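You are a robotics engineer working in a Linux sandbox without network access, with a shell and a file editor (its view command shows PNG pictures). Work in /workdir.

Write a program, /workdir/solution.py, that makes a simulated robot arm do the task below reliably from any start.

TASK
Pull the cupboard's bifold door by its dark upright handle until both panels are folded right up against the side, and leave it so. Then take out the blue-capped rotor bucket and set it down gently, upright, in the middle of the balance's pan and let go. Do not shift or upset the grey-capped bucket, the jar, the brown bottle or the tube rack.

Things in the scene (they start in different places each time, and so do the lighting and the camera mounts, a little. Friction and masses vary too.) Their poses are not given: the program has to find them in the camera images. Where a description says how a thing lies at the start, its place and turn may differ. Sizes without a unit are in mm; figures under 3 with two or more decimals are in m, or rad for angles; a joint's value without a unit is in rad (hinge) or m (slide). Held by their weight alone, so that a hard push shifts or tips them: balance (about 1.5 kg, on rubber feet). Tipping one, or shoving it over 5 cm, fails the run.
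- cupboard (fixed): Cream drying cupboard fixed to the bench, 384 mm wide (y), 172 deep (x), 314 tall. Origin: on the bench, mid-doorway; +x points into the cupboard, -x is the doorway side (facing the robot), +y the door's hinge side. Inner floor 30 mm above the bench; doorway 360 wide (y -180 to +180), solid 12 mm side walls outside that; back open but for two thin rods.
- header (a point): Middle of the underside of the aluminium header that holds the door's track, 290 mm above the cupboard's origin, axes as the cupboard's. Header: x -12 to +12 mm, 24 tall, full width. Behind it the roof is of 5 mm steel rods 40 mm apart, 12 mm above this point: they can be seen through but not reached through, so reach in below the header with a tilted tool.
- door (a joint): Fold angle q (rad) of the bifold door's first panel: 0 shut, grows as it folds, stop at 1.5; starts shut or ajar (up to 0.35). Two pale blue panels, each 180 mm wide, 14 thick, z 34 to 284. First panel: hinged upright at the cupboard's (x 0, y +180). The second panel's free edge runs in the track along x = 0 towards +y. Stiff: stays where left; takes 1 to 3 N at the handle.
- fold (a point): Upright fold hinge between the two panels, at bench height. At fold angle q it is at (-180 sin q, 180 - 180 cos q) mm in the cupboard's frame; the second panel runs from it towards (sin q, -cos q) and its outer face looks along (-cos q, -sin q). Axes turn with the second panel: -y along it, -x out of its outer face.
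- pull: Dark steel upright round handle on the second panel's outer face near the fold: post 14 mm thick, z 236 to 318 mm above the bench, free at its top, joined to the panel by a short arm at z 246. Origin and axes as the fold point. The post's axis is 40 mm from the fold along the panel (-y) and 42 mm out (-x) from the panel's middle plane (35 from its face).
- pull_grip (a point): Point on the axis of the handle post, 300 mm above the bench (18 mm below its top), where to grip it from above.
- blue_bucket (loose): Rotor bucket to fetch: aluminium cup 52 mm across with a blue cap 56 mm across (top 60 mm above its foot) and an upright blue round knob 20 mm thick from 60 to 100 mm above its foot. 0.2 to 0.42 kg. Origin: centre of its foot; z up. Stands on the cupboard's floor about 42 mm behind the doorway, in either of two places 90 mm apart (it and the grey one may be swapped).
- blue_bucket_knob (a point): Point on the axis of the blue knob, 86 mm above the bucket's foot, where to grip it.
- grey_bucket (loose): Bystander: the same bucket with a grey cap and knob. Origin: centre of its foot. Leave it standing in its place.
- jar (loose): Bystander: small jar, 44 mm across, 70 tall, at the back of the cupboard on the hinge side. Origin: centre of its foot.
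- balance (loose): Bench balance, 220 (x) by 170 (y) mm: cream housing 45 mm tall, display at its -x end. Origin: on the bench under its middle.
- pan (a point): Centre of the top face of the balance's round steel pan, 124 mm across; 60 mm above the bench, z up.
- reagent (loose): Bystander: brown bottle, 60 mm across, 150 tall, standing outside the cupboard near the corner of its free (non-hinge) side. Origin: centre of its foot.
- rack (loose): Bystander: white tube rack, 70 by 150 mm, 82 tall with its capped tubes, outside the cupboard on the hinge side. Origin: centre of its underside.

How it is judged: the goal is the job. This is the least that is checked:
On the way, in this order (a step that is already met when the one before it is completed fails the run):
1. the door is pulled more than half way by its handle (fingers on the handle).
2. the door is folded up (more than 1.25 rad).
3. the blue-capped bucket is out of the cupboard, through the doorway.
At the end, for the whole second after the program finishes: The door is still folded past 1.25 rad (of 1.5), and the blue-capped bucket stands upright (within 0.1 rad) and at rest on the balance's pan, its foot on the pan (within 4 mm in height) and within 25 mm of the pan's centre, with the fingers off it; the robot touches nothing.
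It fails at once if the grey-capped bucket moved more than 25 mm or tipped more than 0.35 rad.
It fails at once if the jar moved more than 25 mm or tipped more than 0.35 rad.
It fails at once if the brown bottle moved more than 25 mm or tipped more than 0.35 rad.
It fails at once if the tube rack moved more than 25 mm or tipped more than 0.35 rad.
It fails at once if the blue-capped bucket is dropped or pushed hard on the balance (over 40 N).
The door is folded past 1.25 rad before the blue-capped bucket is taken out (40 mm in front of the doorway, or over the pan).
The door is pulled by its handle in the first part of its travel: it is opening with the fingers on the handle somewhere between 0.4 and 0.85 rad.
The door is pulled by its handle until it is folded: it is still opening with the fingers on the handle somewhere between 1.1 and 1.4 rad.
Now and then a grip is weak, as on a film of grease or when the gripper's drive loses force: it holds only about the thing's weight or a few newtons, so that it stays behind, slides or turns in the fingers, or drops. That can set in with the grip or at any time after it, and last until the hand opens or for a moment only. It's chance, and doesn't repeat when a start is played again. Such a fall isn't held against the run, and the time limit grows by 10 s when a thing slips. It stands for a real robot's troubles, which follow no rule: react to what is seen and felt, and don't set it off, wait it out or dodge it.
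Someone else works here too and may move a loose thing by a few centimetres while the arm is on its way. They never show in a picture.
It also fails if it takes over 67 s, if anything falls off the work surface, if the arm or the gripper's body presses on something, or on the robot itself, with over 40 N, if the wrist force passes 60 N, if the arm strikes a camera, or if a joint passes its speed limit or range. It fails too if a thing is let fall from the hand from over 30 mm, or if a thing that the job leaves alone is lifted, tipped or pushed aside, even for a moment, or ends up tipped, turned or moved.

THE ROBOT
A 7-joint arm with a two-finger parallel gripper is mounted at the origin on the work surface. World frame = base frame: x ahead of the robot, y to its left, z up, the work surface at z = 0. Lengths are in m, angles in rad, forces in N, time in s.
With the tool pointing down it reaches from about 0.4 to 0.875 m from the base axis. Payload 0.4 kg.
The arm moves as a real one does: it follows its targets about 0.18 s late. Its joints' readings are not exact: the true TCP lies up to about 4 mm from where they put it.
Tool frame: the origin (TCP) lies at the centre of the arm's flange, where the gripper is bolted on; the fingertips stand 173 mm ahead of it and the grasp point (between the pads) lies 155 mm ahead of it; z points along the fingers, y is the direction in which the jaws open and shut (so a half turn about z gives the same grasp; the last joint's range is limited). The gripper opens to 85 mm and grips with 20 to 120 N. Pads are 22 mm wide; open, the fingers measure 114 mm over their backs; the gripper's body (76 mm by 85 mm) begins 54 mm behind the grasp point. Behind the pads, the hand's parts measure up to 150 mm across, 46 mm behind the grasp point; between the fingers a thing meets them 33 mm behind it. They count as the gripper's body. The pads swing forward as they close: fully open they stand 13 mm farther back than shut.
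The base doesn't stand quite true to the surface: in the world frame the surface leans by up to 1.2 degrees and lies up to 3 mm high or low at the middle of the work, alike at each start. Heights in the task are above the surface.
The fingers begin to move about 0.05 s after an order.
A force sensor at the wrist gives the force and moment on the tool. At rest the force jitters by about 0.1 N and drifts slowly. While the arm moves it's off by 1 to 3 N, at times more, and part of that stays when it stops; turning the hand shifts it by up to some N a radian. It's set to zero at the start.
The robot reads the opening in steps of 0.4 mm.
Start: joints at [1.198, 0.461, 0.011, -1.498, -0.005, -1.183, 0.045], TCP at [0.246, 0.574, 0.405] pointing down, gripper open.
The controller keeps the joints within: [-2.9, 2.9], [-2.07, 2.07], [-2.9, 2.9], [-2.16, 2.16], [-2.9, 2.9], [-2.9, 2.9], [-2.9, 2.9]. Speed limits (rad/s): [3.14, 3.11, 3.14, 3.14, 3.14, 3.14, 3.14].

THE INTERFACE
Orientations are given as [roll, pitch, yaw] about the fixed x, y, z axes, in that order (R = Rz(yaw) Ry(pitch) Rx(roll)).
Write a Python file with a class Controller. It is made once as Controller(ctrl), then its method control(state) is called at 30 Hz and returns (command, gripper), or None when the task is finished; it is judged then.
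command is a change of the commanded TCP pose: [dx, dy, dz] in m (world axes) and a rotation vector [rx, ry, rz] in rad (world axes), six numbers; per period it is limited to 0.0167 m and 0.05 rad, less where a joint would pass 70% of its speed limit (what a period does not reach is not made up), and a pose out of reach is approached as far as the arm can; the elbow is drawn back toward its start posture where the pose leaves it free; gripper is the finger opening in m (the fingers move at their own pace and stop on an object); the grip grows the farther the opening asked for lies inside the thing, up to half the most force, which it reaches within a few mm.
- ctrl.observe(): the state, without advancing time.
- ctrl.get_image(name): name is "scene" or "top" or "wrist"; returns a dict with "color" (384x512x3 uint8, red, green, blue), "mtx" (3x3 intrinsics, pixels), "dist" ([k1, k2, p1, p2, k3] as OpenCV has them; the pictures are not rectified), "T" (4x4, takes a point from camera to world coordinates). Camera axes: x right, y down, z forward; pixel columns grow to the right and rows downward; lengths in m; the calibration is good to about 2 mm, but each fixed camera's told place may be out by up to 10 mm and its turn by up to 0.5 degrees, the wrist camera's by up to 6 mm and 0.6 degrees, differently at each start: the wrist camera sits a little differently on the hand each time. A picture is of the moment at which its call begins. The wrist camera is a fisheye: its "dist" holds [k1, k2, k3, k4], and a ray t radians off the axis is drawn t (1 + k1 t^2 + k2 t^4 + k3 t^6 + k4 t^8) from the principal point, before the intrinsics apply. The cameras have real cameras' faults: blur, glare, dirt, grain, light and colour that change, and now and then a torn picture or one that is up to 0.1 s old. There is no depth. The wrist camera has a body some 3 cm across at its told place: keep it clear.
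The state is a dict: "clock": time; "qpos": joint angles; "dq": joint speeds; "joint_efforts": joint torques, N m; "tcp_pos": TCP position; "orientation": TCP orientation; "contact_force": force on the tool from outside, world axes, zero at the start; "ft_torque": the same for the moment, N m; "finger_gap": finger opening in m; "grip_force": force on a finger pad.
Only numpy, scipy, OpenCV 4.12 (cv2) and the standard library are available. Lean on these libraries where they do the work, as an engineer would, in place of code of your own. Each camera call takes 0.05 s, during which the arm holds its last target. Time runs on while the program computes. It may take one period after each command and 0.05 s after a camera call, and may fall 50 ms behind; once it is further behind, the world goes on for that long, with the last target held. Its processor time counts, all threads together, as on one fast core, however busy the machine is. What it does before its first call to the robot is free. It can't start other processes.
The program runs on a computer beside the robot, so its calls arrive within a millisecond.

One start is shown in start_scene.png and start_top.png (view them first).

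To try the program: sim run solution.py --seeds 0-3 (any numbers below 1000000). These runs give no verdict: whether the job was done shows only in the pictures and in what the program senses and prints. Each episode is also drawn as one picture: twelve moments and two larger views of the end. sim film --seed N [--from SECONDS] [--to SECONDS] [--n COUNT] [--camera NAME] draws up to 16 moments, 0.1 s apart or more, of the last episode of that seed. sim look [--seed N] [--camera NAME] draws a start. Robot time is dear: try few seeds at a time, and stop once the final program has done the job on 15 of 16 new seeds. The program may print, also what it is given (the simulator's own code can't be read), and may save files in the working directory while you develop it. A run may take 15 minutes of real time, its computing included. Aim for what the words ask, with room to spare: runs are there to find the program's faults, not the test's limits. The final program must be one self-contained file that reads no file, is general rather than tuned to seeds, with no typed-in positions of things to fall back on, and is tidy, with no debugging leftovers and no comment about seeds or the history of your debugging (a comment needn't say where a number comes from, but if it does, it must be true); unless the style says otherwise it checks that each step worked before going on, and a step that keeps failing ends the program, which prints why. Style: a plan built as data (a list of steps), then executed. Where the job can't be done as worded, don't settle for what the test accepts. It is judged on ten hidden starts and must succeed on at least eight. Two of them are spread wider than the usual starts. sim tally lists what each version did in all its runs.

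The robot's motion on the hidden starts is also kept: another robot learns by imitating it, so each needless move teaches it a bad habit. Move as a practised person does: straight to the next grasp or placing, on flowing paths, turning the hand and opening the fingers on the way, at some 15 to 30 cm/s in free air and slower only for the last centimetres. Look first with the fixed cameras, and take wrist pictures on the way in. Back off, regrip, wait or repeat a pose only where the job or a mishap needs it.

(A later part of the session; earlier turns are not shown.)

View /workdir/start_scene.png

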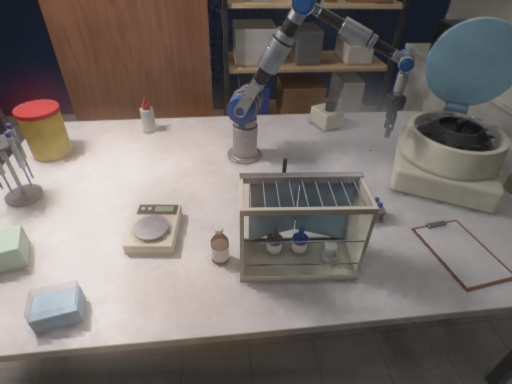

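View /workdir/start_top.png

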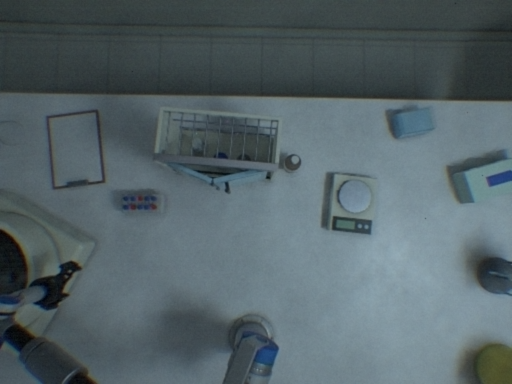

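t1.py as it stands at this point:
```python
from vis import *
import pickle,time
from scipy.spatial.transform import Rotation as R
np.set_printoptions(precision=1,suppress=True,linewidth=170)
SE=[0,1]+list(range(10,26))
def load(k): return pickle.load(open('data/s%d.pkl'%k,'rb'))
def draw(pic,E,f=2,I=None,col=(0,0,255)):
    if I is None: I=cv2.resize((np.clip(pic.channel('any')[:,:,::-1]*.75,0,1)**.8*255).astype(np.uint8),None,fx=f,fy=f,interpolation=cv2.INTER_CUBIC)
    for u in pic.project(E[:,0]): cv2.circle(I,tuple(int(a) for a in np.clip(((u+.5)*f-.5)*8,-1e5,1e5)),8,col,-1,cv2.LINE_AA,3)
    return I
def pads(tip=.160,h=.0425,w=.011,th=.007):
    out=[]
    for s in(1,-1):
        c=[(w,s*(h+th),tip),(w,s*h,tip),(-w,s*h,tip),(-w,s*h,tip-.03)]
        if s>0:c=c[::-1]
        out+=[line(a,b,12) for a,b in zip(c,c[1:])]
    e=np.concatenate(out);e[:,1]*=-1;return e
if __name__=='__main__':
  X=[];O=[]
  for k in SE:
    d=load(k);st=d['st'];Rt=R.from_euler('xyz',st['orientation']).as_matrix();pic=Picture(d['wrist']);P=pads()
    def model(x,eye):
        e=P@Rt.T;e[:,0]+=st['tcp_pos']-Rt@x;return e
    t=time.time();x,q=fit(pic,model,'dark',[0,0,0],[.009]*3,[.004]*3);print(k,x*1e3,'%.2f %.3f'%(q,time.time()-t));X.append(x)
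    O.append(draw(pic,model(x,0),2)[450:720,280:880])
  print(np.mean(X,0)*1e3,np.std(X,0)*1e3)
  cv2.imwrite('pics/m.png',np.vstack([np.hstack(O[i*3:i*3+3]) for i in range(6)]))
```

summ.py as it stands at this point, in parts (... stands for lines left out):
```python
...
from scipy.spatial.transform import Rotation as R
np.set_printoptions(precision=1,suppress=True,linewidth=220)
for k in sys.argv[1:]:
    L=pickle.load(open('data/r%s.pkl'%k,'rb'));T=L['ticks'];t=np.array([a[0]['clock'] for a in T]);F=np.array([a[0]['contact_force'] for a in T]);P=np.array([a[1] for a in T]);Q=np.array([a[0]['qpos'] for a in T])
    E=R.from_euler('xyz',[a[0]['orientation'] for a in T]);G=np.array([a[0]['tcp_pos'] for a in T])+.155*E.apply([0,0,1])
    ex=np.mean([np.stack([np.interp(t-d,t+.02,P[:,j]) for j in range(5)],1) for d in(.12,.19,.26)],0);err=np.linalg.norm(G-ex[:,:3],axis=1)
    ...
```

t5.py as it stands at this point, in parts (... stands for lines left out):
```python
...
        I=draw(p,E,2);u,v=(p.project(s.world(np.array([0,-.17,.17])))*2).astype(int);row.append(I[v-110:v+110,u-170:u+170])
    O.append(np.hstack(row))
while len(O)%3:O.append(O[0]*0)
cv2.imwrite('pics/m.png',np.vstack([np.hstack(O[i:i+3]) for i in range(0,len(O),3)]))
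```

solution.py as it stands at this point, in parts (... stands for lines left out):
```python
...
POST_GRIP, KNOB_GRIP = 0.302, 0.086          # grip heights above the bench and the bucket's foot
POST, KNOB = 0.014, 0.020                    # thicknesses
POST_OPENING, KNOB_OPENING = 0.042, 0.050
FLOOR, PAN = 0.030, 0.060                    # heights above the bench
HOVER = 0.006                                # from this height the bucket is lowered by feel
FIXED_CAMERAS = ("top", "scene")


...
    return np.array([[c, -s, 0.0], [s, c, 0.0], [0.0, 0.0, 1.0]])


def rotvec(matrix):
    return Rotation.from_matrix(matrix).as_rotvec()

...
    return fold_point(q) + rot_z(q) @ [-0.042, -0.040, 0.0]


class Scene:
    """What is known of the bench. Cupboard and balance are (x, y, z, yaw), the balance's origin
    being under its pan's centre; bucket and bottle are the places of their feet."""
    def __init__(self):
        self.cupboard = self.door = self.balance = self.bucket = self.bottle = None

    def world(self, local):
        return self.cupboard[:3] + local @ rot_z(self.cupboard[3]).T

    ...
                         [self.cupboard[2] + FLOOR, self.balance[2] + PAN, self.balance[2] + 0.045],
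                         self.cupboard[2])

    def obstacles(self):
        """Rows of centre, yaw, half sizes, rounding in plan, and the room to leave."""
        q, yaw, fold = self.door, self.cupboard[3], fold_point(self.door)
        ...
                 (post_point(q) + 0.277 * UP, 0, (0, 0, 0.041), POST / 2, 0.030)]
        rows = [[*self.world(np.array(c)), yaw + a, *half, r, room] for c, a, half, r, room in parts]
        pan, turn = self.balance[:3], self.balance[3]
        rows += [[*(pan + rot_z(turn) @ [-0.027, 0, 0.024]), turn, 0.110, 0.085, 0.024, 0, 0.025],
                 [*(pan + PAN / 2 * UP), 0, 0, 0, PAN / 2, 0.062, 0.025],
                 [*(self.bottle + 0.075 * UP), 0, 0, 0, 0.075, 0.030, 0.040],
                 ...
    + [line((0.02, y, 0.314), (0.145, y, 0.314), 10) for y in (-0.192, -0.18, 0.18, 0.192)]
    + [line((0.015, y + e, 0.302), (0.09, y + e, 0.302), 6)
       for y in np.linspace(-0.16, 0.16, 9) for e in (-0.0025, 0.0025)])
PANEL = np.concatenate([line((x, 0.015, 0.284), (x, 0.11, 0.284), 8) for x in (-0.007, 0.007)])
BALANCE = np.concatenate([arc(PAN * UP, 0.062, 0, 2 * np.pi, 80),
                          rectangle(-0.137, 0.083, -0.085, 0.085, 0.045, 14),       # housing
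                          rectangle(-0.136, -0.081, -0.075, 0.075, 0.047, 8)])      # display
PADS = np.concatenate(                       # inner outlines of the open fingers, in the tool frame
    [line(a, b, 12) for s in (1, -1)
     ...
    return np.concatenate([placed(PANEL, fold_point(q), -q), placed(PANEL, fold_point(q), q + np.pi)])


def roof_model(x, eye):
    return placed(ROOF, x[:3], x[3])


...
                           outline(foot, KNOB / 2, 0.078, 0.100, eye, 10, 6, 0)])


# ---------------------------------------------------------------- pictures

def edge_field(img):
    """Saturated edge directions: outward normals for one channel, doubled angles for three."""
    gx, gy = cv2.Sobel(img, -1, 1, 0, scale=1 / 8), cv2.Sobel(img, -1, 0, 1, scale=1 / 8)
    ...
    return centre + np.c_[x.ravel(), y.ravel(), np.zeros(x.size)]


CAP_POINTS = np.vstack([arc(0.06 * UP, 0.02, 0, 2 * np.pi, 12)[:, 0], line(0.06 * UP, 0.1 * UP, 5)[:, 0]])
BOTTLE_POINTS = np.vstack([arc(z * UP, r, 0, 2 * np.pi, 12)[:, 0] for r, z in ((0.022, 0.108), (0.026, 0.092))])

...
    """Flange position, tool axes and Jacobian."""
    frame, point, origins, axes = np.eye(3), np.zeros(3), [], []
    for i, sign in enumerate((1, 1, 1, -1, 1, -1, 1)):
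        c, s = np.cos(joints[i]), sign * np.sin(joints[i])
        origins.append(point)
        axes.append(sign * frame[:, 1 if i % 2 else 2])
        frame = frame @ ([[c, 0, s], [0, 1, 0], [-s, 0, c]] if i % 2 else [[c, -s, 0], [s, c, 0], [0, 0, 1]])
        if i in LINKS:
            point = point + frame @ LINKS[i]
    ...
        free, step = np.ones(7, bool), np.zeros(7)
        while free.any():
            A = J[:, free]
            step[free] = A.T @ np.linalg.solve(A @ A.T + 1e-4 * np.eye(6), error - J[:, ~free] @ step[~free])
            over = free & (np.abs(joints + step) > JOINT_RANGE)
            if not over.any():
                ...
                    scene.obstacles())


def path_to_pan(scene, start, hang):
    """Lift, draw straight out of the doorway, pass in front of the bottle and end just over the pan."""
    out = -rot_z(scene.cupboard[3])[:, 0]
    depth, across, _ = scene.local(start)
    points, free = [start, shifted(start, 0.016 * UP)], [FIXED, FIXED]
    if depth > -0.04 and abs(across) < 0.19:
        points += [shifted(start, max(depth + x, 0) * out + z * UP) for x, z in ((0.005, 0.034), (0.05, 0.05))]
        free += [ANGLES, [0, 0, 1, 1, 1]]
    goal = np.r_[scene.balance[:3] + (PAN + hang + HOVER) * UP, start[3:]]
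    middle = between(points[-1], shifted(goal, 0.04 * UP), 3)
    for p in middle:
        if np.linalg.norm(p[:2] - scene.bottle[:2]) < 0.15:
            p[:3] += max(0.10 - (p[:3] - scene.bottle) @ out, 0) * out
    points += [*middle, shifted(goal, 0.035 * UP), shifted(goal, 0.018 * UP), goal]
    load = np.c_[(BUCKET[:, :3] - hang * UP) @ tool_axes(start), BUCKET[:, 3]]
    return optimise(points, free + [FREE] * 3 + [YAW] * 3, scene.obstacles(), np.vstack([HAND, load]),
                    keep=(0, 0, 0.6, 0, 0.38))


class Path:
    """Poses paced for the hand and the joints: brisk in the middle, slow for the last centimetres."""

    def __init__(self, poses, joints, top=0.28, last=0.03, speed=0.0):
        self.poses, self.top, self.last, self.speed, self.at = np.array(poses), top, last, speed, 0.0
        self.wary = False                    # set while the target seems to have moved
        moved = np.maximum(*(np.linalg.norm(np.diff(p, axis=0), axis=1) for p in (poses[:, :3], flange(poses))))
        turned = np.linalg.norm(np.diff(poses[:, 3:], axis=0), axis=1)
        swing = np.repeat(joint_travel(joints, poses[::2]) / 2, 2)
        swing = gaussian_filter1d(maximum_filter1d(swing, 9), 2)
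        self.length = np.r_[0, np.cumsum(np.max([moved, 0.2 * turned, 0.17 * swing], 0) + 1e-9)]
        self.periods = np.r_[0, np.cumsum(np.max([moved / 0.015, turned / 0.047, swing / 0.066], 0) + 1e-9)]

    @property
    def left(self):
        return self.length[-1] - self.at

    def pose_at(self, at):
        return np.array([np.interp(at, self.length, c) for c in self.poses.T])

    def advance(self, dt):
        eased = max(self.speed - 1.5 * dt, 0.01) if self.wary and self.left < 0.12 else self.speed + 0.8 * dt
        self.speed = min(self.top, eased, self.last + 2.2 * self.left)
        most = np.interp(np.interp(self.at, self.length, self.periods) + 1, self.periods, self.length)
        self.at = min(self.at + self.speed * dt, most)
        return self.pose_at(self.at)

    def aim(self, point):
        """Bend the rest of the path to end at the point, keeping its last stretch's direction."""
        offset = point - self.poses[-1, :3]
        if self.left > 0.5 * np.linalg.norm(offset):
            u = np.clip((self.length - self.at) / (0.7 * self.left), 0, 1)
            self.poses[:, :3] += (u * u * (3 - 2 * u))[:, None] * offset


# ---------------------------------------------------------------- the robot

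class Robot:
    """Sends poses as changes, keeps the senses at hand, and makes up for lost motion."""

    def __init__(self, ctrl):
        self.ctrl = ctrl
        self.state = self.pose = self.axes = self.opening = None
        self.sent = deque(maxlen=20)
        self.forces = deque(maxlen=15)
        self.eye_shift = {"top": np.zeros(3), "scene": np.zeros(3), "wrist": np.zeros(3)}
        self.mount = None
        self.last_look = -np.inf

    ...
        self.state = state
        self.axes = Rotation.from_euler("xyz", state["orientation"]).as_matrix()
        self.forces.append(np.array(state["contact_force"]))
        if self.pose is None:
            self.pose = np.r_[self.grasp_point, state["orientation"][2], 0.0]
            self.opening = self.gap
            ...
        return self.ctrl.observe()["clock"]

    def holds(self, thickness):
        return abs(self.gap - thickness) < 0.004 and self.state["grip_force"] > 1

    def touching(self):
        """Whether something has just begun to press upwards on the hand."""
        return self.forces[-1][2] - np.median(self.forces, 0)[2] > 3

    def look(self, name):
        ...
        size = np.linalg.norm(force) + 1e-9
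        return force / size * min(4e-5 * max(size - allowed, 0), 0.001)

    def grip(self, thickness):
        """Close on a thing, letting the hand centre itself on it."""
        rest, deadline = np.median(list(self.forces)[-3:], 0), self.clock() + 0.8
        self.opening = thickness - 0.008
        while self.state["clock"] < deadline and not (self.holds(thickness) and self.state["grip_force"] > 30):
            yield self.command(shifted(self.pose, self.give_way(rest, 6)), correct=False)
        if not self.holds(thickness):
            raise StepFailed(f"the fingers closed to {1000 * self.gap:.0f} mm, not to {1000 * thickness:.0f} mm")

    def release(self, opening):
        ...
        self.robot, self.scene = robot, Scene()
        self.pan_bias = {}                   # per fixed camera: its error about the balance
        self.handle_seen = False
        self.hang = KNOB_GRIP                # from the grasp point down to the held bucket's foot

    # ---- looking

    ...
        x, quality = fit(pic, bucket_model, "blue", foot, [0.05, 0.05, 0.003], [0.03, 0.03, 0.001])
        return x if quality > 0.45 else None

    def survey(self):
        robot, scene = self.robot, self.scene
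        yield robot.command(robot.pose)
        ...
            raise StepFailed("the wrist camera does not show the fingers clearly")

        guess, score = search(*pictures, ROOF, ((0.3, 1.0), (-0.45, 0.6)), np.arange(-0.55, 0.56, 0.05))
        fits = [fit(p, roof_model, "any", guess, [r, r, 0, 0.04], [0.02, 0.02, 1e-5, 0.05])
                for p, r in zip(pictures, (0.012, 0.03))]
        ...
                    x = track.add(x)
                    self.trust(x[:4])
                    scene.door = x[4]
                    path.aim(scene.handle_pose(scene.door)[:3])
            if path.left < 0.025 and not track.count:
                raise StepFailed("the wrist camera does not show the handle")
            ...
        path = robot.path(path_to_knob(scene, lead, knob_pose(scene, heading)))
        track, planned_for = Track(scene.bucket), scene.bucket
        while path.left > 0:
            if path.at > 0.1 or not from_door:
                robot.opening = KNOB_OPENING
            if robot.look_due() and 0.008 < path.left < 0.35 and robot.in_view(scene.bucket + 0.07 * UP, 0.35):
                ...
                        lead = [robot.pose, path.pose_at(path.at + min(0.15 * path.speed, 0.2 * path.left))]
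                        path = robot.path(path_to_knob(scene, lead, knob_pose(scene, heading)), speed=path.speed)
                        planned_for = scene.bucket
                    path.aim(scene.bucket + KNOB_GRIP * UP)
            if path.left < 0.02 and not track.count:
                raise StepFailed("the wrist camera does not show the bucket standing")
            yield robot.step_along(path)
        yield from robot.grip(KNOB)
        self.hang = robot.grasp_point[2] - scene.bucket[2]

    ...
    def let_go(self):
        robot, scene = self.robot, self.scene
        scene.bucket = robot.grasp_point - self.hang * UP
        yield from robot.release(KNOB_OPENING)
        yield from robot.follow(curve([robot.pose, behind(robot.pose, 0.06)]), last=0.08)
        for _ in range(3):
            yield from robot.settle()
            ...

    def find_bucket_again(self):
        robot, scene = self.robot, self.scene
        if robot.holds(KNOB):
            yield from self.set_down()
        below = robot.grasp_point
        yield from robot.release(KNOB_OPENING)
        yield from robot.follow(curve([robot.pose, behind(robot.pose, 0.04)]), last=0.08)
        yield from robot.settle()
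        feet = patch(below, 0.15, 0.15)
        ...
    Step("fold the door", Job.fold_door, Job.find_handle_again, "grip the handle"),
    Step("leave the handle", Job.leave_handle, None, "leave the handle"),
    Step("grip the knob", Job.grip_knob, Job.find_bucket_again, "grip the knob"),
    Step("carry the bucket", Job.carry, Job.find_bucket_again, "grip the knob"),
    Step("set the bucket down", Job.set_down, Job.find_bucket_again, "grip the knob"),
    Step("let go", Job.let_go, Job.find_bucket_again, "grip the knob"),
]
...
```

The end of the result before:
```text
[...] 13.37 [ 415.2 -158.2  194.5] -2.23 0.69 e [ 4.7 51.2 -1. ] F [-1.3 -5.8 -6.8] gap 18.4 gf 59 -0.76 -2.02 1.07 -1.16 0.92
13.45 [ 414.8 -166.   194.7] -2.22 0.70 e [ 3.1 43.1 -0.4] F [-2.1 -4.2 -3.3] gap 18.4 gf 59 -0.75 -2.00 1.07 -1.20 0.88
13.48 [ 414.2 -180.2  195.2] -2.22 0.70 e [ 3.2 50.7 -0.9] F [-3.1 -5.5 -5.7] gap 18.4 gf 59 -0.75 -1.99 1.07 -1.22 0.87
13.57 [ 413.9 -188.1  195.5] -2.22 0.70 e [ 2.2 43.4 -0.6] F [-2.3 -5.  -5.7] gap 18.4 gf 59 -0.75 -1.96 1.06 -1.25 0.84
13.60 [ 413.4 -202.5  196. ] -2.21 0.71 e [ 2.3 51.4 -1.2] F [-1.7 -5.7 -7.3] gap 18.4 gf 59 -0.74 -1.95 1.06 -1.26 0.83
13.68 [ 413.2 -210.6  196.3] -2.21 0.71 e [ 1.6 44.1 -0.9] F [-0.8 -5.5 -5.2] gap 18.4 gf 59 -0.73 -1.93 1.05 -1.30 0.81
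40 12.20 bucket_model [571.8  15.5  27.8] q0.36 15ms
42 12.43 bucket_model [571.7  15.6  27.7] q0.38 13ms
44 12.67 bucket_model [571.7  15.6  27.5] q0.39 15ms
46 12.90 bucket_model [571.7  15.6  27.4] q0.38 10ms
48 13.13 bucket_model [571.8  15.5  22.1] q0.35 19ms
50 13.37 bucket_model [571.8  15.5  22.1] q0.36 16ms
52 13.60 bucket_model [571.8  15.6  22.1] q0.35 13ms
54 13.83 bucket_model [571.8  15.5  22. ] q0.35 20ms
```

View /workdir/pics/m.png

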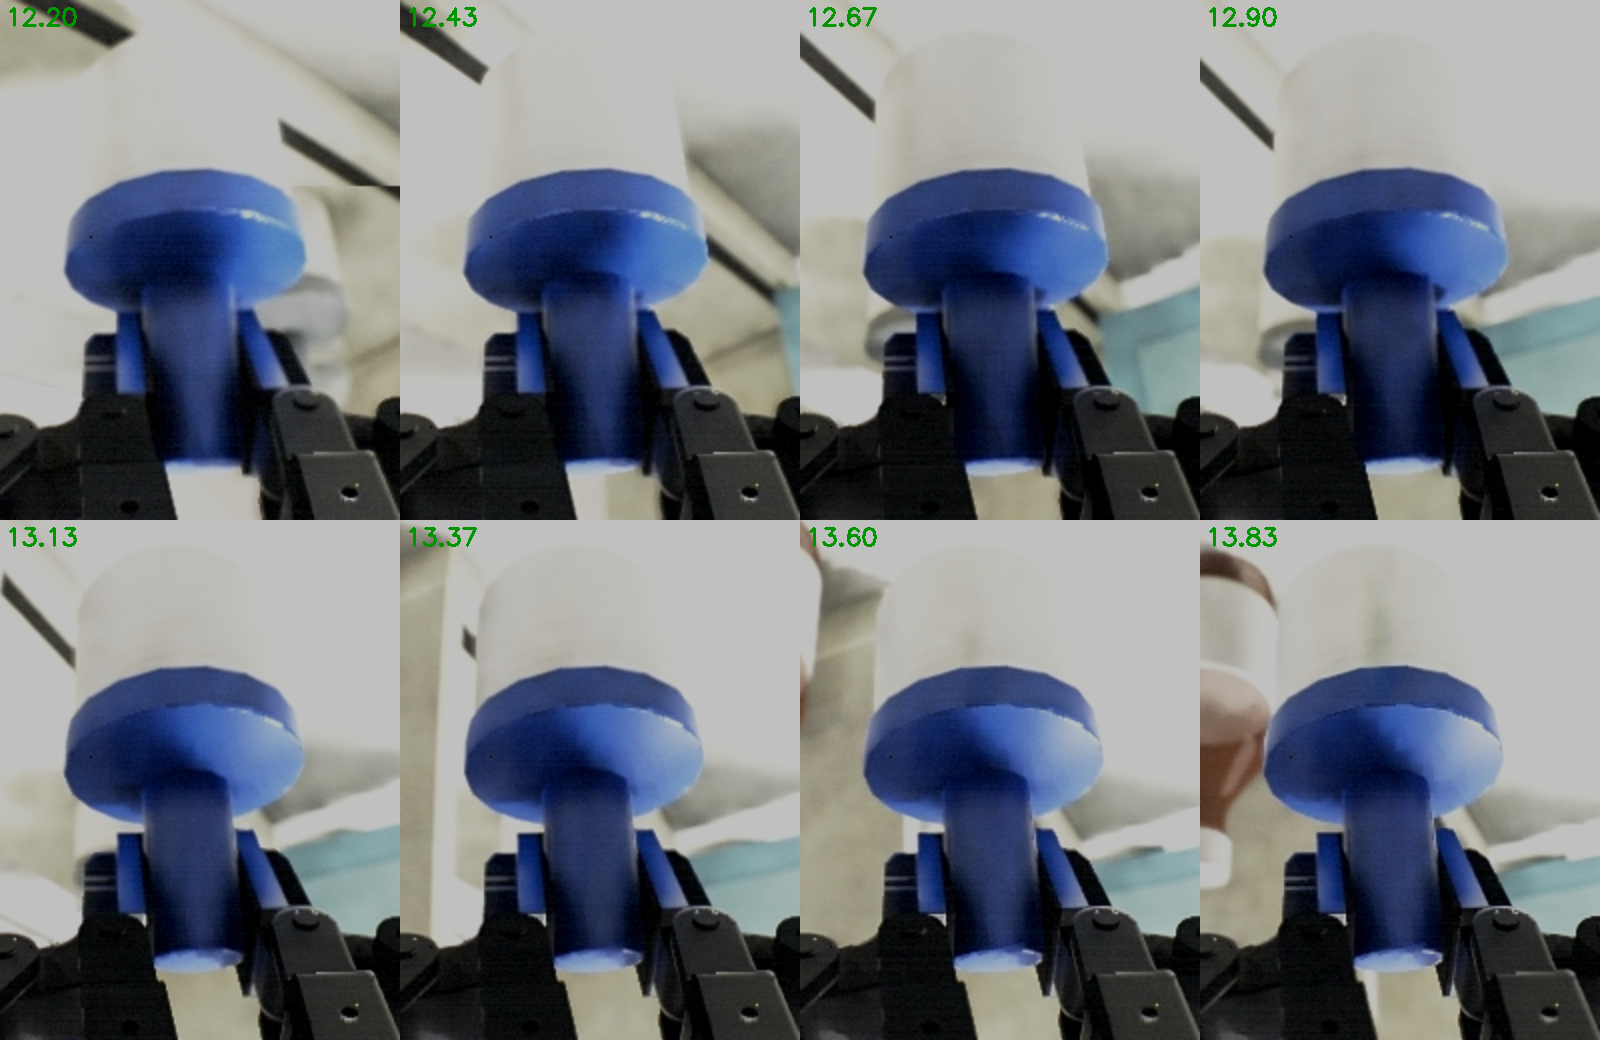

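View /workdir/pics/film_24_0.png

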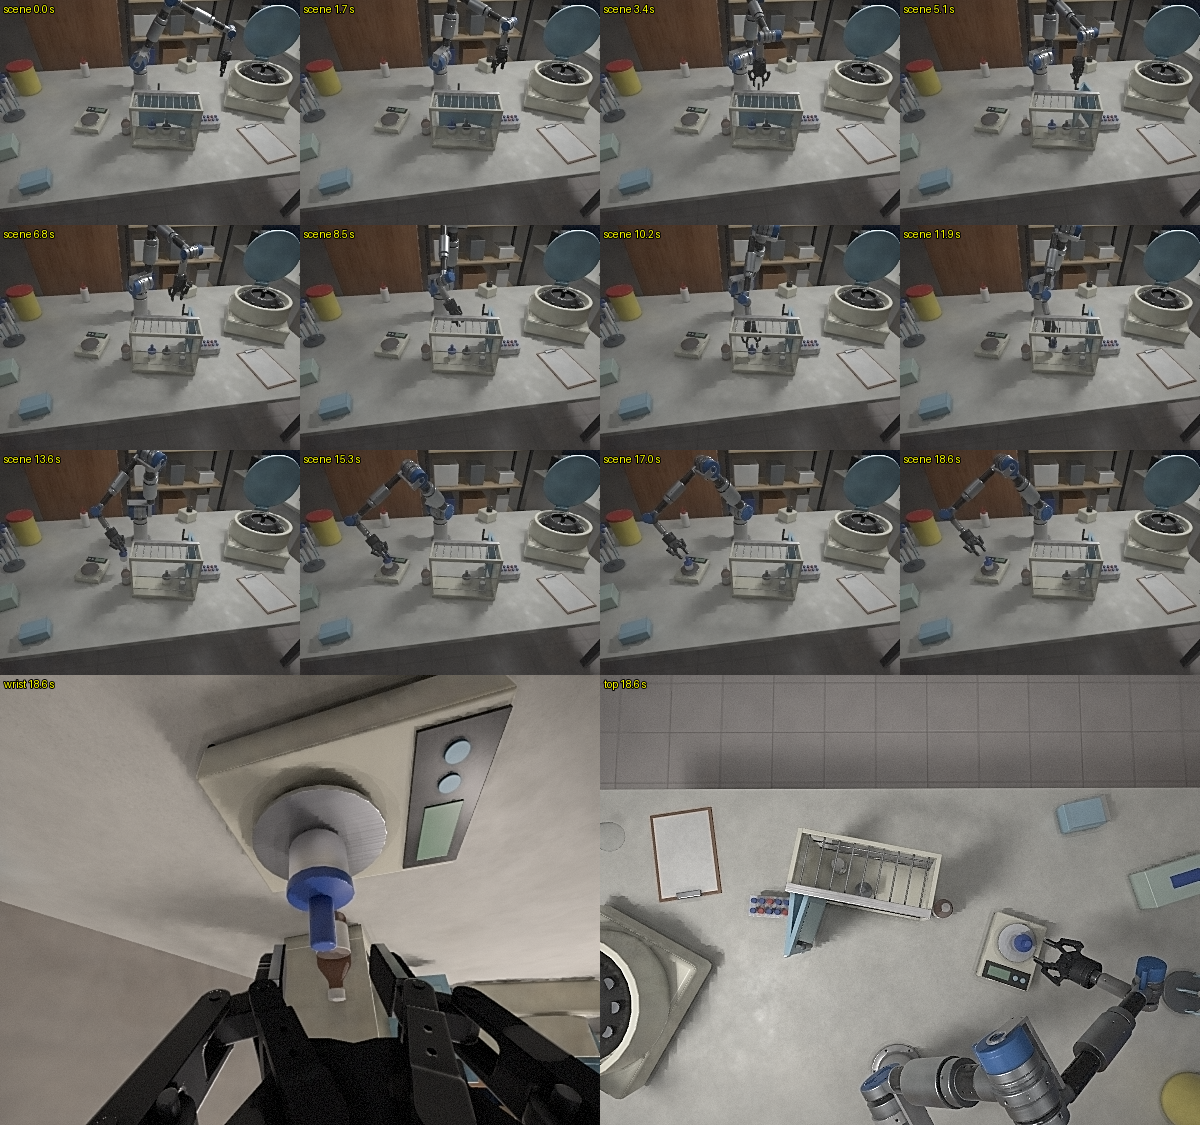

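```bash
cd /workdir; python3 - <<'E'
s=open('solution.py').read()
def rep(a,b,n=1):
    global s
    assert s.count(a)>=1,a
    s=s.replace(a,b)
def block(a,b,new):
    global s
    i=s.index(a);j=s.index(b,i);s=s[:i]+new+s[j:]
rep("HOVER = 0.006 ","HOVER = 0.004 ")
rep("rectangle(-0.137, 0.083,","rectangle(-0.135, 0.085,");rep("rectangle(-0.136, -0.081,","rectangle(-0.135, -0.081,");rep("-0.027, 0, 0.024","-0.025, 0, 0.024");rep("u + 0.027","u + 0.025")
rep("PANEL = np","""BACK = np.concatenate([line((x, -0.18, z), (x, 0.18, z), 30)       # edges seen only from behind
                       for x, z in ((0.012, 0.29), (0.16, 0.296), (0.16, FLOOR), (0.16, 0.0))])
PANEL = np""")
rep("""def roof_model(x, eye):
    return placed(ROOF, x[:3], x[3])""","""def cupboard_model(x, eye):
    return placed(np.concatenate([ROOF, BACK]) if eye[0] > x[0] + 0.3 else ROOF, x[:3], x[3])""")
rep("roof_model","cupboard_model")
rep("def rotvec(","""def rot_y(a):
    c, s = np.cos(a), np.sin(a)
    return np.array([[c, 0.0, s], [0.0, 1.0, 0.0], [-s, 0.0, c]])


def rotvec(""")
rep("""        c, s = np.cos(joints[i]), sign * np.sin(joints[i])
""","");rep("frame @ ([[c, 0, s], [0, 1, 0], [-s, 0, c]] if i % 2 else [[c, -s, 0], [s, c, 0], [0, 0, 1]])","frame @ (rot_y if i % 2 else rot_z)(sign * joints[i])")
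rep("1e-4 * np.eye(6), error","4e-4 * np.eye(6), error")
rep("""

# ---------------------------------------------------------------- pictures""",'''

def held_model(x, eye):
    """x: the middle of the cap's top, then the bucket's turn about the y axis."""
    turn = rot_y(x[3])
    edges = bucket_model(-CAP * UP, (eye - x[:3]) @ turn) @ turn.T
    edges[:, 0] += x[:3]
    return edges


# ---------------------------------------------------------------- pictures''')
rep("FLOOR, PAN = ","CAP = 0.060                                  # top of the cap above the bucket's foot\nFLOOR, PAN = ")
rep("arc(0.06 * UP, 0.02, 0, 2 * np.pi, 12)[:, 0], line(0.06 * UP,","arc(CAP * UP, 0.02, 0, 2 * np.pi, 12)[:, 0], line(CAP * UP,")
rep("class Scene:",'''class Load(namedtuple("Load", "foot pitch")):
    """How the bucket sits in the hand: the hand's pitch at which it is upright, and where its
    foot then is from the grasp point, at yaw 0."""

    def pose_over(self, place, yaw):
        return np.r_[place + HOVER * UP - rot_z(yaw) @ self.foot, yaw, self.pitch]

    def slipped(self, shift, turn):
        return Load((self.foot + CAP * UP + shift) @ rot_y(turn) - CAP * UP, self.pitch - turn)


class Scene:''')
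rep("def path_to_pan(scene, start, hang):","def path_to_pan(scene, start, load):")
rep("""    points, free = [start, shifted(start, 0.016 * UP)], [FIXED, FIXED]
    if depth > -0.04 and abs(across) < 0.19:""","""    points, free = [start, shifted(start, 0.022 * UP)], [FIXED, FIXED]
    if depth > -0.04 and abs(across) < 0.19:""")
rep("goal = np.r_[scene.balance[:3] + (PAN + hang + HOVER) * UP, start[3:]]","goal = load.pose_over(scene.pan, start[3])")
rep("""    load = np.c_[(BUCKET[:, :3] - hang * UP) @ tool_axes(start), BUCKET[:, 3]]
    return optimise(points, free + [FREE] * 3 + [YAW] * 3, scene.obstacles(), np.vstack([HAND, load]),
                    keep=(0, 0, 0.6, 0, 0.38))""","""    balls = np.vstack([HAND, np.c_[(BUCKET[:, :3] + load.foot[2] * UP) @ tool_axes(start), BUCKET[:, 3]]])
    return optimise(points, free + [FREE] * 3 + [YAW] * 3, scene.obstacles(), balls, keep=(0, 0, 0.6, 0, 0.38))""")
rep("    def world(self, local):","""    @property
    def pan(self):
        return self.balance[:3] + PAN * UP

    def world(self, local):""")
rep("    def obstacles(self):",'''    def is_level(self, point):
        """Whether a bucket set down under the point would stand clear of any edge."""
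        return np.ptp(self.ground(arc(point, 0.04, 0, 2 * np.pi, 8)[:, 0])) == 0

    def obstacles(self):''')
block("class Path:","# ---------------------------------------------------------------- the robot",'''class Path:
    """Poses paced for the hand and the joints: brisk in the middle, slow for the last centimetres.

    `first`, `top` and `last` bound the speed at the start, on the way and at the end."""

    def __init__(self, poses, joints, first=1.0, top=0.28, last=0.03, speed=0.0):
        self.poses, self.last, self.speed, self.at = np.array(poses), last, speed, 0.0
        self.wary = False                    # set while the target seems to have moved
        self.measure()
        steps = np.diff(self.length)
        swing = gaussian_filter1d(maximum_filter1d(np.repeat(joint_travel(joints, poses[::2]) / 2, 2), 7), 2)
        limit = np.minimum(np.clip(JOINT_SPEED * steps / (swing + 1e-9), 0.03, top), first + 2.5 * self.length[1:])
        ahead = np.minimum.accumulate((limit ** 2 + 2 * ACCELERATION * self.length[1:])[::-1])[::-1]
        self.limit = np.sqrt(np.r_[ahead[0], ahead] - 2 * ACCELERATION * self.length)

    def measure(self):
        """Length along the path, turning included, and the least number of periods it takes."""
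        moved, carried, turned = (np.linalg.norm(np.diff(p, axis=0), axis=1)
                                  for p in (self.poses[:, :3], flange(self.poses), self.poses[:, 3:]))
        self.length = np.r_[0, np.cumsum(np.max([moved, carried, 0.2 * turned], 0) + 1e-9)]
        self.periods = np.r_[0, np.cumsum(np.maximum(carried / 0.015, turned / 0.047) + 1e-9)]

    @property
    def left(self):
        return self.length[-1] - self.at

    def pose_at(self, at):
        return np.array([np.interp(at, self.length, c) for c in self.poses.T])

    def advance(self, dt):
        braking = self.wary and self.left < 0.12
        self.speed = min(max(self.speed + (-2 if braking else 1) * ACCELERATION * dt, 0.01),
                         np.interp(self.at, self.length, self.limit), self.last + 2.2 * self.left)
        most = np.interp(np.interp(self.at, self.length, self.periods) + 1, self.periods, self.length)
        self.at = min(self.at + self.speed * dt, most)
        return self.pose_at(self.at)

    def aim(self, goal):
        """Bend the rest of the path to end at the goal, keeping its last stretch's direction."""
        rest = np.linspace(self.at, self.length[-1], 100)
        u = np.clip(np.linspace(0, 1 / 0.7, 100), 0, 1)[:, None]
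        self.poses = self.pose_at(rest).T + u * u * (3 - 2 * u) * (goal - self.poses[-1])
        self.limit, self.at = np.interp(rest, self.length, self.limit), 0.0
        self.measure()


''')
rep("FIXED_CAMERAS =","ACCELERATION, JOINT_SPEED = 0.8, 1.7\nFIXED_CAMERAS =")
rep("        self.forces = deque(maxlen=15)\n","        self.forces, self.pad_forces = deque(maxlen=15), deque(maxlen=6)\n")
rep("""        if self.pose is None:""","""        self.pad_forces.append(state["grip_force"])
        if self.pose is None:""")
rep("""< 0.004 and self.state["grip_force"] > 1""","""< 0.004 and max(self.pad_forces) > 1""")
rep('''    def touching(self):
        """Whether something has just begun to press upwards on the hand."""
        return self.forces[-1][2] - np.median(self.forces, 0)[2] > 3''','''    def touching(self, force):
        """Whether something has just begun to press upwards on the hand with this force."""
        lift = np.array(self.forces)[:, 2]
        return lift[-2:].min() - np.median(lift) > force''')
rep("path.aim(scene.handle_pose(scene.door)[:3])","path.aim(scene.handle_pose(scene.door))")
rep("path.aim(scene.bucket + KNOB_GRIP * UP)","path.aim(np.r_[scene.bucket + KNOB_GRIP * UP, path.poses[-1, 3:]])")
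rep("if path.at > 0.1 or not from_door:","if robot.pose[4] > 0.1:")
rep("        self.hang = KNOB_GRIP                # from the grasp point down to the held bucket's foot\n","        self.load = None\n")
block("        yield from robot.grip(KNOB)","        yield from robot.release(KNOB_OPENING)\n        yield from robot.follow(curve([robot.pose, behind(robot.pose, 0.06)",'''        self.load = Load((scene.bucket[2] - robot.pose[2]) * UP, robot.pose[4])
        yield from robot.grip(KNOB, meanwhile=self.look_ahead)

    def look_ahead(self):
        """See whether bottle or balance have been moved since the survey."""
        pictures = [self.robot.look(name) for name in FIXED_CAMERAS]
        self.locate_bottle(pictures)
        balance = self.sight_balance("top", pictures[0])
        if balance is not None:
            self.scene.balance = balance

    def carry(self):
        robot, scene, seated = self.robot, self.scene, self.load
        seat = self.sight_load(robot.look("wrist"), seated, np.r_[seated.foot + CAP * UP, 0.0])
        if seat is None:
            raise StepFailed("the wrist camera does not show the bucket in the fingers")
        path = robot.path(path_to_pan(scene, robot.pose, seated), first=0.045, top=0.26, last=0.02)
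        pan, slip, moved = Track(scene.balance, scene.balance), Track(0 * seat, 0 * seat), 0 * seat
        cameras = cycle(("wrist", "fixed"))
        while path.left > 0 and not (path.left < 0.03 and robot.touching(6)):
            if not robot.holds(KNOB):
                raise StepFailed("the bucket slipped out of the fingers")
            if robot.look_due() and path.left > 0.006:
                near = robot.in_view(scene.pan, 0.3)
                lifting = np.linalg.norm(robot.grasp_point[:2] - scene.bucket[:2]) < 0.025
                name = "wrist" if near or lifting or next(cameras) == "wrist" else "top" if path.left > 0.3 else "scene"
                pic = robot.look(name)
                balance = self.sight_balance(name, pic) if near or name != "wrist" else None
                if balance is not None:
                    scene.balance = pan.add(balance)
                    path.wary = np.linalg.norm(balance[:2] - scene.balance[:2]) > 0.02
                held = self.sight_load(pic, seated, seat + moved) if name == "wrist" else None
                if held is not None:
                    moved = held - seat if lifting else slip.add(held - seat)
                    self.load = seated.slipped(moved[:3], moved[3])
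                    if -moved[2] > (0.005 if lifting else 0.014) and (lifting or scene.is_level(robot.pose[:3])):
                        if not lifting:
                            scene.bucket = robot.pose[:3].copy()
                        raise StepFailed("the bucket slides in the fingers")
                path.aim(self.load.pose_over(scene.pan, path.poses[-1, 3]))
            yield robot.step_along(path)

    def set_down(self):
        robot = self.robot
        lowest = self.scene.ground(robot.pose[None, :3])[0] - self.load.foot[2] - 0.02
        while not robot.touching(2.5):
            if not robot.holds(KNOB):
                raise StepFailed("the bucket slipped out of the fingers")
            if robot.pose[2] < lowest:
                raise StepFailed("the bucket met nothing")
            yield robot.command(shifted(robot.pose, -0.018 * PERIOD * UP), correct=False)

    def let_go(self):
        robot, scene = self.robot, self.scene
        scene.bucket = robot.grasp_point + rot_z(robot.pose[3]) @ self.load.foot
''')
rep("""        if robot.holds(KNOB):
            yield from self.set_down()
""","""        if robot.holds(KNOB):
            place = np.r_[scene.bucket[:2], scene.ground(scene.bucket[None])]
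            yield from robot.follow(curve([robot.pose, self.load.pose_over(place, robot.pose[3])]), speed=0.05)
            yield from self.set_down()
""")
rep("    def survey(self):",'''    def sight_load(self, pic, load, guess):
        """The held bucket's cap and turn (see held_model) about the grasp point, or None."""
        axes, place = self.robot.mount
        upright = tool_axes(np.array([0, 0, 0, 0, load.pitch]))
        pic.R, pic.eye = upright @ axes, upright @ (place + self.robot.eye_shift["wrist"] - GRASP * UP)
        x, quality = fit(pic, held_model, "blue", guess, [0.006, 0.003, 0.015, 0.15], [0.002, 0.001, 0.01, 0.1])
        return x if quality > 0.25 else None

    def survey(self):''')
rep("""    def grip(self, thickness):""","""    def grip(self, thickness, meanwhile=None):""")
rep("""        self.opening = thickness - 0.008
""","""        self.opening = thickness - 0.008
        if meanwhile:
            yield self.command(self.pose)
            meanwhile()
""")
open('solution.py','w').write(s)
E
python3 t5.py | cut -c1-150; cat > t7.py <<'E'
import solution as S,pickle,numpy as np,cv2,sys
from t1 import draw
np.set_printoptions(precision=1,suppress=True,linewidth=190)
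O=[]
for k in sys.argv[1:]:
    L=pickle.load(open('data/r%s.pkl'%k,'rb'));ev=dict((b,a) for a,b in L['events']);t0,t1=ev['carry the bucket'],ev['set the bucket down']
    r=S.Robot(None);r.sense(L['ticks'][0][0]);w=L['pics'][2][0]['T'];r.mount=r.axes.T@w[:3,:3],(w[:3,3]-r.state['tcp_pos'])@r.axes;r.eye_shift['wrist']=L['fits'][0][7];j=S.Job(r)
    p=[a[1] for a in L['ticks'] if a[0]['clock']>=t0-.01][0];load=S.Load(np.array([0,0,-.086]),p[4]);g=np.r_[0,0,-.026,0]
    for i,(raw,sh,t) in enumerate([a for a in L['pics'] if len(a[0]['dist'])==4 and t0-.01<=a[2]<t1]):
        pic=S.Picture(raw);x=j.sight_load(pic,load,g)
        if i%2==0: print(k,'%.1f'%t,None if x is None else x*1e3,end=' ')
        if x is not None:
            g=x
            if i in(0,13): O.append(draw(pic,S.held_model(x,pic.eye),2)[200:720,380:800])
    print()
cv2.imwrite('pics/m.png',np.vstack([np.hstack(O[::2]),np.hstack(O[1::2])]))
E
python3 t7.py 0 11 18 12
```

View /workdir/pics/m.png

```text
s0 0.44 [0.74 1.33 0.63 0.5  1.52 0.69 0.6  0.17 0.09] [ 0.533  0.102 -0.189] q0.30 [ 0.033 -0.079] [ 0.042 -0.243] [ 0.004 -0.001  0.002]
s1 0.35 [0.91 1.3  0.5  0.61 1.49 0.69 0.58 0.12 0.09] [0.64  0.188 0.181] q0.10 [0.041 0.013] [ 0.026 -0.235] [0.004 0.004 0.001]
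s10 0.33 [0.88 1.34 0.57 0.56 1.5  0.67 0.58 0.19 0.06] [ 0.561 -0.044 -0.144] q0.18 [ 0.037 -0.075] [ 0.006 -0.231] [ 0.005  0.004 -0.003]
s11 0.33 [0.93 1.38 0.65 0.6  1.39 0.51 0.74 0.17 0.09] [ 0.478  0.16  -0.185] q0.04 [ 0.049 -0.079] [ 0.038 -0.247] [ 0.006 -0.001 -0.001]
s12 0.36 [0.94 1.47 0.74 0.67 1.57 0.77 0.59 0.2  0.08] [ 0.662  0.001 -0.134] q0.10 [0.045 0.013] [ 0.07  -0.231] [-0.001  0.001  0.004]
s13 0.35 [0.83 1.3  0.66 0.59 1.53 0.7  0.56 0.2  0.14] [ 0.537  0.168 -0.096] q0.04 [ 0.049 -0.075] [ 0.074 -0.247] [ 0.001 -0.003  0.003]
s14 0.34 [0.92 1.09 0.58 0.56 1.39 0.58 0.62 0.25 0.11] [0.596 0.123 0.153] q0.22 [0.045 0.017] [ 0.038 -0.247] [ 0.004 -0.001  0.001]
s15 0.36 [0.94 1.13 0.57 0.55 1.5  0.66 0.61 0.18 0.05] [ 0.527  0.043 -0.178] q0.20 [ 0.029 -0.071] [ 0.022 -0.227] [0.    0.006 0.004]
s16 0.40 [0.92 1.15 0.67 0.49 1.57 0.82 0.64 0.13 0.08] [ 0.513  0.106 -0.057] q0.22 [0.045 0.013] [ 0.03  -0.247] [0.004 0.001 0.004]
s17 0.41 [0.84 1.18 0.51 0.54 1.46 0.65 0.61 0.16 0.1 ] [ 0.648 -0.023 -0.052] q0.06 [0.041 0.013] [ 0.038 -0.247] [-0.002  0.002  0.004]
s18 0.41 [0.91 1.35 0.6  0.64 1.51 0.63 0.69 0.14 0.09] [ 0.586  0.184 -0.168] q0.32 [0.045 0.013] [ 0.054 -0.255] [ 0.005 -0.     0.004]
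s19 0.41 [0.9  1.36 0.69 0.53 1.56 0.79 0.66 0.18 0.1 ] [ 0.528  0.194 -0.173] q0.12 [0.049 0.017] [ 0.054 -0.247] [0.003 0.004 0.   ]
s20 0.40 [0.9  1.38 0.66 0.63 1.51 0.66 0.75 0.2  0.1 ] [0.541 0.088 0.01 ] q0.14 [0.037 0.017] [ 0.034 -0.255] [0.001 0.    0.002]
s21 0.32 [0.94 1.12 0.58 0.57 1.56 0.64 0.65 0.13 0.11] [ 0.609  0.013 -0.163] q0.24 [ 0.041 -0.075] [ 0.018 -0.255] [-0.001  0.     0.002]
s22 0.35 [0.89 1.18 0.61 0.55 1.51 0.64 0.62 0.21 0.14] [0.508 0.088 0.06 ] q0.16 [0.045 0.013] [-0.018 -0.243] [ 0.003 -0.    -0.002]
s23 0.39 [0.9  1.26 0.71 0.46 1.5  0.58 0.66 0.23 0.07] [ 0.562 -0.001 -0.157] q0.24 [0.049 0.017] [ 0.026 -0.231] [ 0.002 -0.     0.005]
s24 0.40 [0.89 1.44 0.72 0.64 1.54 0.67 0.61 0.19 0.14] [0.551 0.159 0.005] q0.20 [ 0.049 -0.075] [ 0.046 -0.251] [-0.003  0.005 -0.002]
s25 0.42 [0.88 1.24 0.65 0.65 1.54 0.66 0.6  0.16 0.05] [ 0.626  0.081 -0.051] q0.00 [ 0.041 -0.071] [ 0.046 -0.243] [0.004 0.004 0.001]
0 10.8 [ -0.7  -0.6 -26.9  13.1] 0 11.3 [ -0.8  -0.6 -26.9  13.1] 0 11.7 [ -0.5  -0.6 -26.8  22.6] 0 12.2 [  1.6  -0.4 -25.4  29.1] 0 12.7 [  2.6  -0.3 -25.   19.1] 0 13.1 [  1.7  -0.2 -30.2  72.3] 0 13.6 [  1.   -0.3 -30.7  84.2] 0 14.1 [  1.   -0.1 -30.7  87.4] 0 14.5 [  0.9  -0.1 -30.9  85.7] 0 14.9 [  0.8  -0.1 -30.9  82.2] 
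11 11.5 [ -1.6  -0.6 -25.5  16.9] 11 11.9 [ -1.7  -0.6 -25.6  18.3] 11 12.3 [ -1.4  -0.7 -25.4  22.8] 11 12.8 [ -1.2  -0.6 -25.2  27.7] 11 13.3 [ -0.2  -0.4 -24.5  18.4] 11 13.7 [ -0.7  -0.4 -24.8  20.9] 11 14.2 [ -4.5  -1.1 -29.2 -58.3] 11 14.7 [  0.1  -0.5 -24.4  19. ] 11 15.1 [ -1.   -0.6 -25.1  31.3] 11 15.6 [  0.1  -0.6 -24.4  21.6] 11 15.9 [ -0.6  -0.6 -24.9  21.5] 11 16.2 [ -0.6  -0.5 -24.8  19.5] 11 16.4 [ -0.4  -0.5 -24.7  18.9] 
18 9.8 [ -0.5  -0.3 -27.7   3.8] 18 10.2 [ -0.4  -0.4 -27.7   6.1] 18 10.7 [ -0.5  -0.4 -27.7  17.9] 18 11.2 [ -0.5  -0.3 -27.7  19.6] 18 11.6 [ -0.6  -0.3 -27.7  18.7] 18 12.1 [ -0.6  -0.3 -27.7  24.4] 18 12.6 [ -0.3  -0.3 -27.6  24.5] 18 13.0 [  0.2  -0.3 -27.3  21.8] 18 13.3 [  0.2  -0.3 -27.3  19. ] 18 13.5 [  0.1  -0.4 -27.4  18.4] 
Traceback (most recent call last):
  File "/workdir/t7.py", line 6, in <module>
    L=pickle.load(open('data/r%s.pkl'%k,'rb'));ev=dict((b,a) for a,b in L['events']);t0,t1=ev['carry the bucket'],ev['set the bucket down']
                                                                                                                  ~~^^^^^^^^^^^^^^^^^^^^^^^
KeyError: 'set the bucket down'
```

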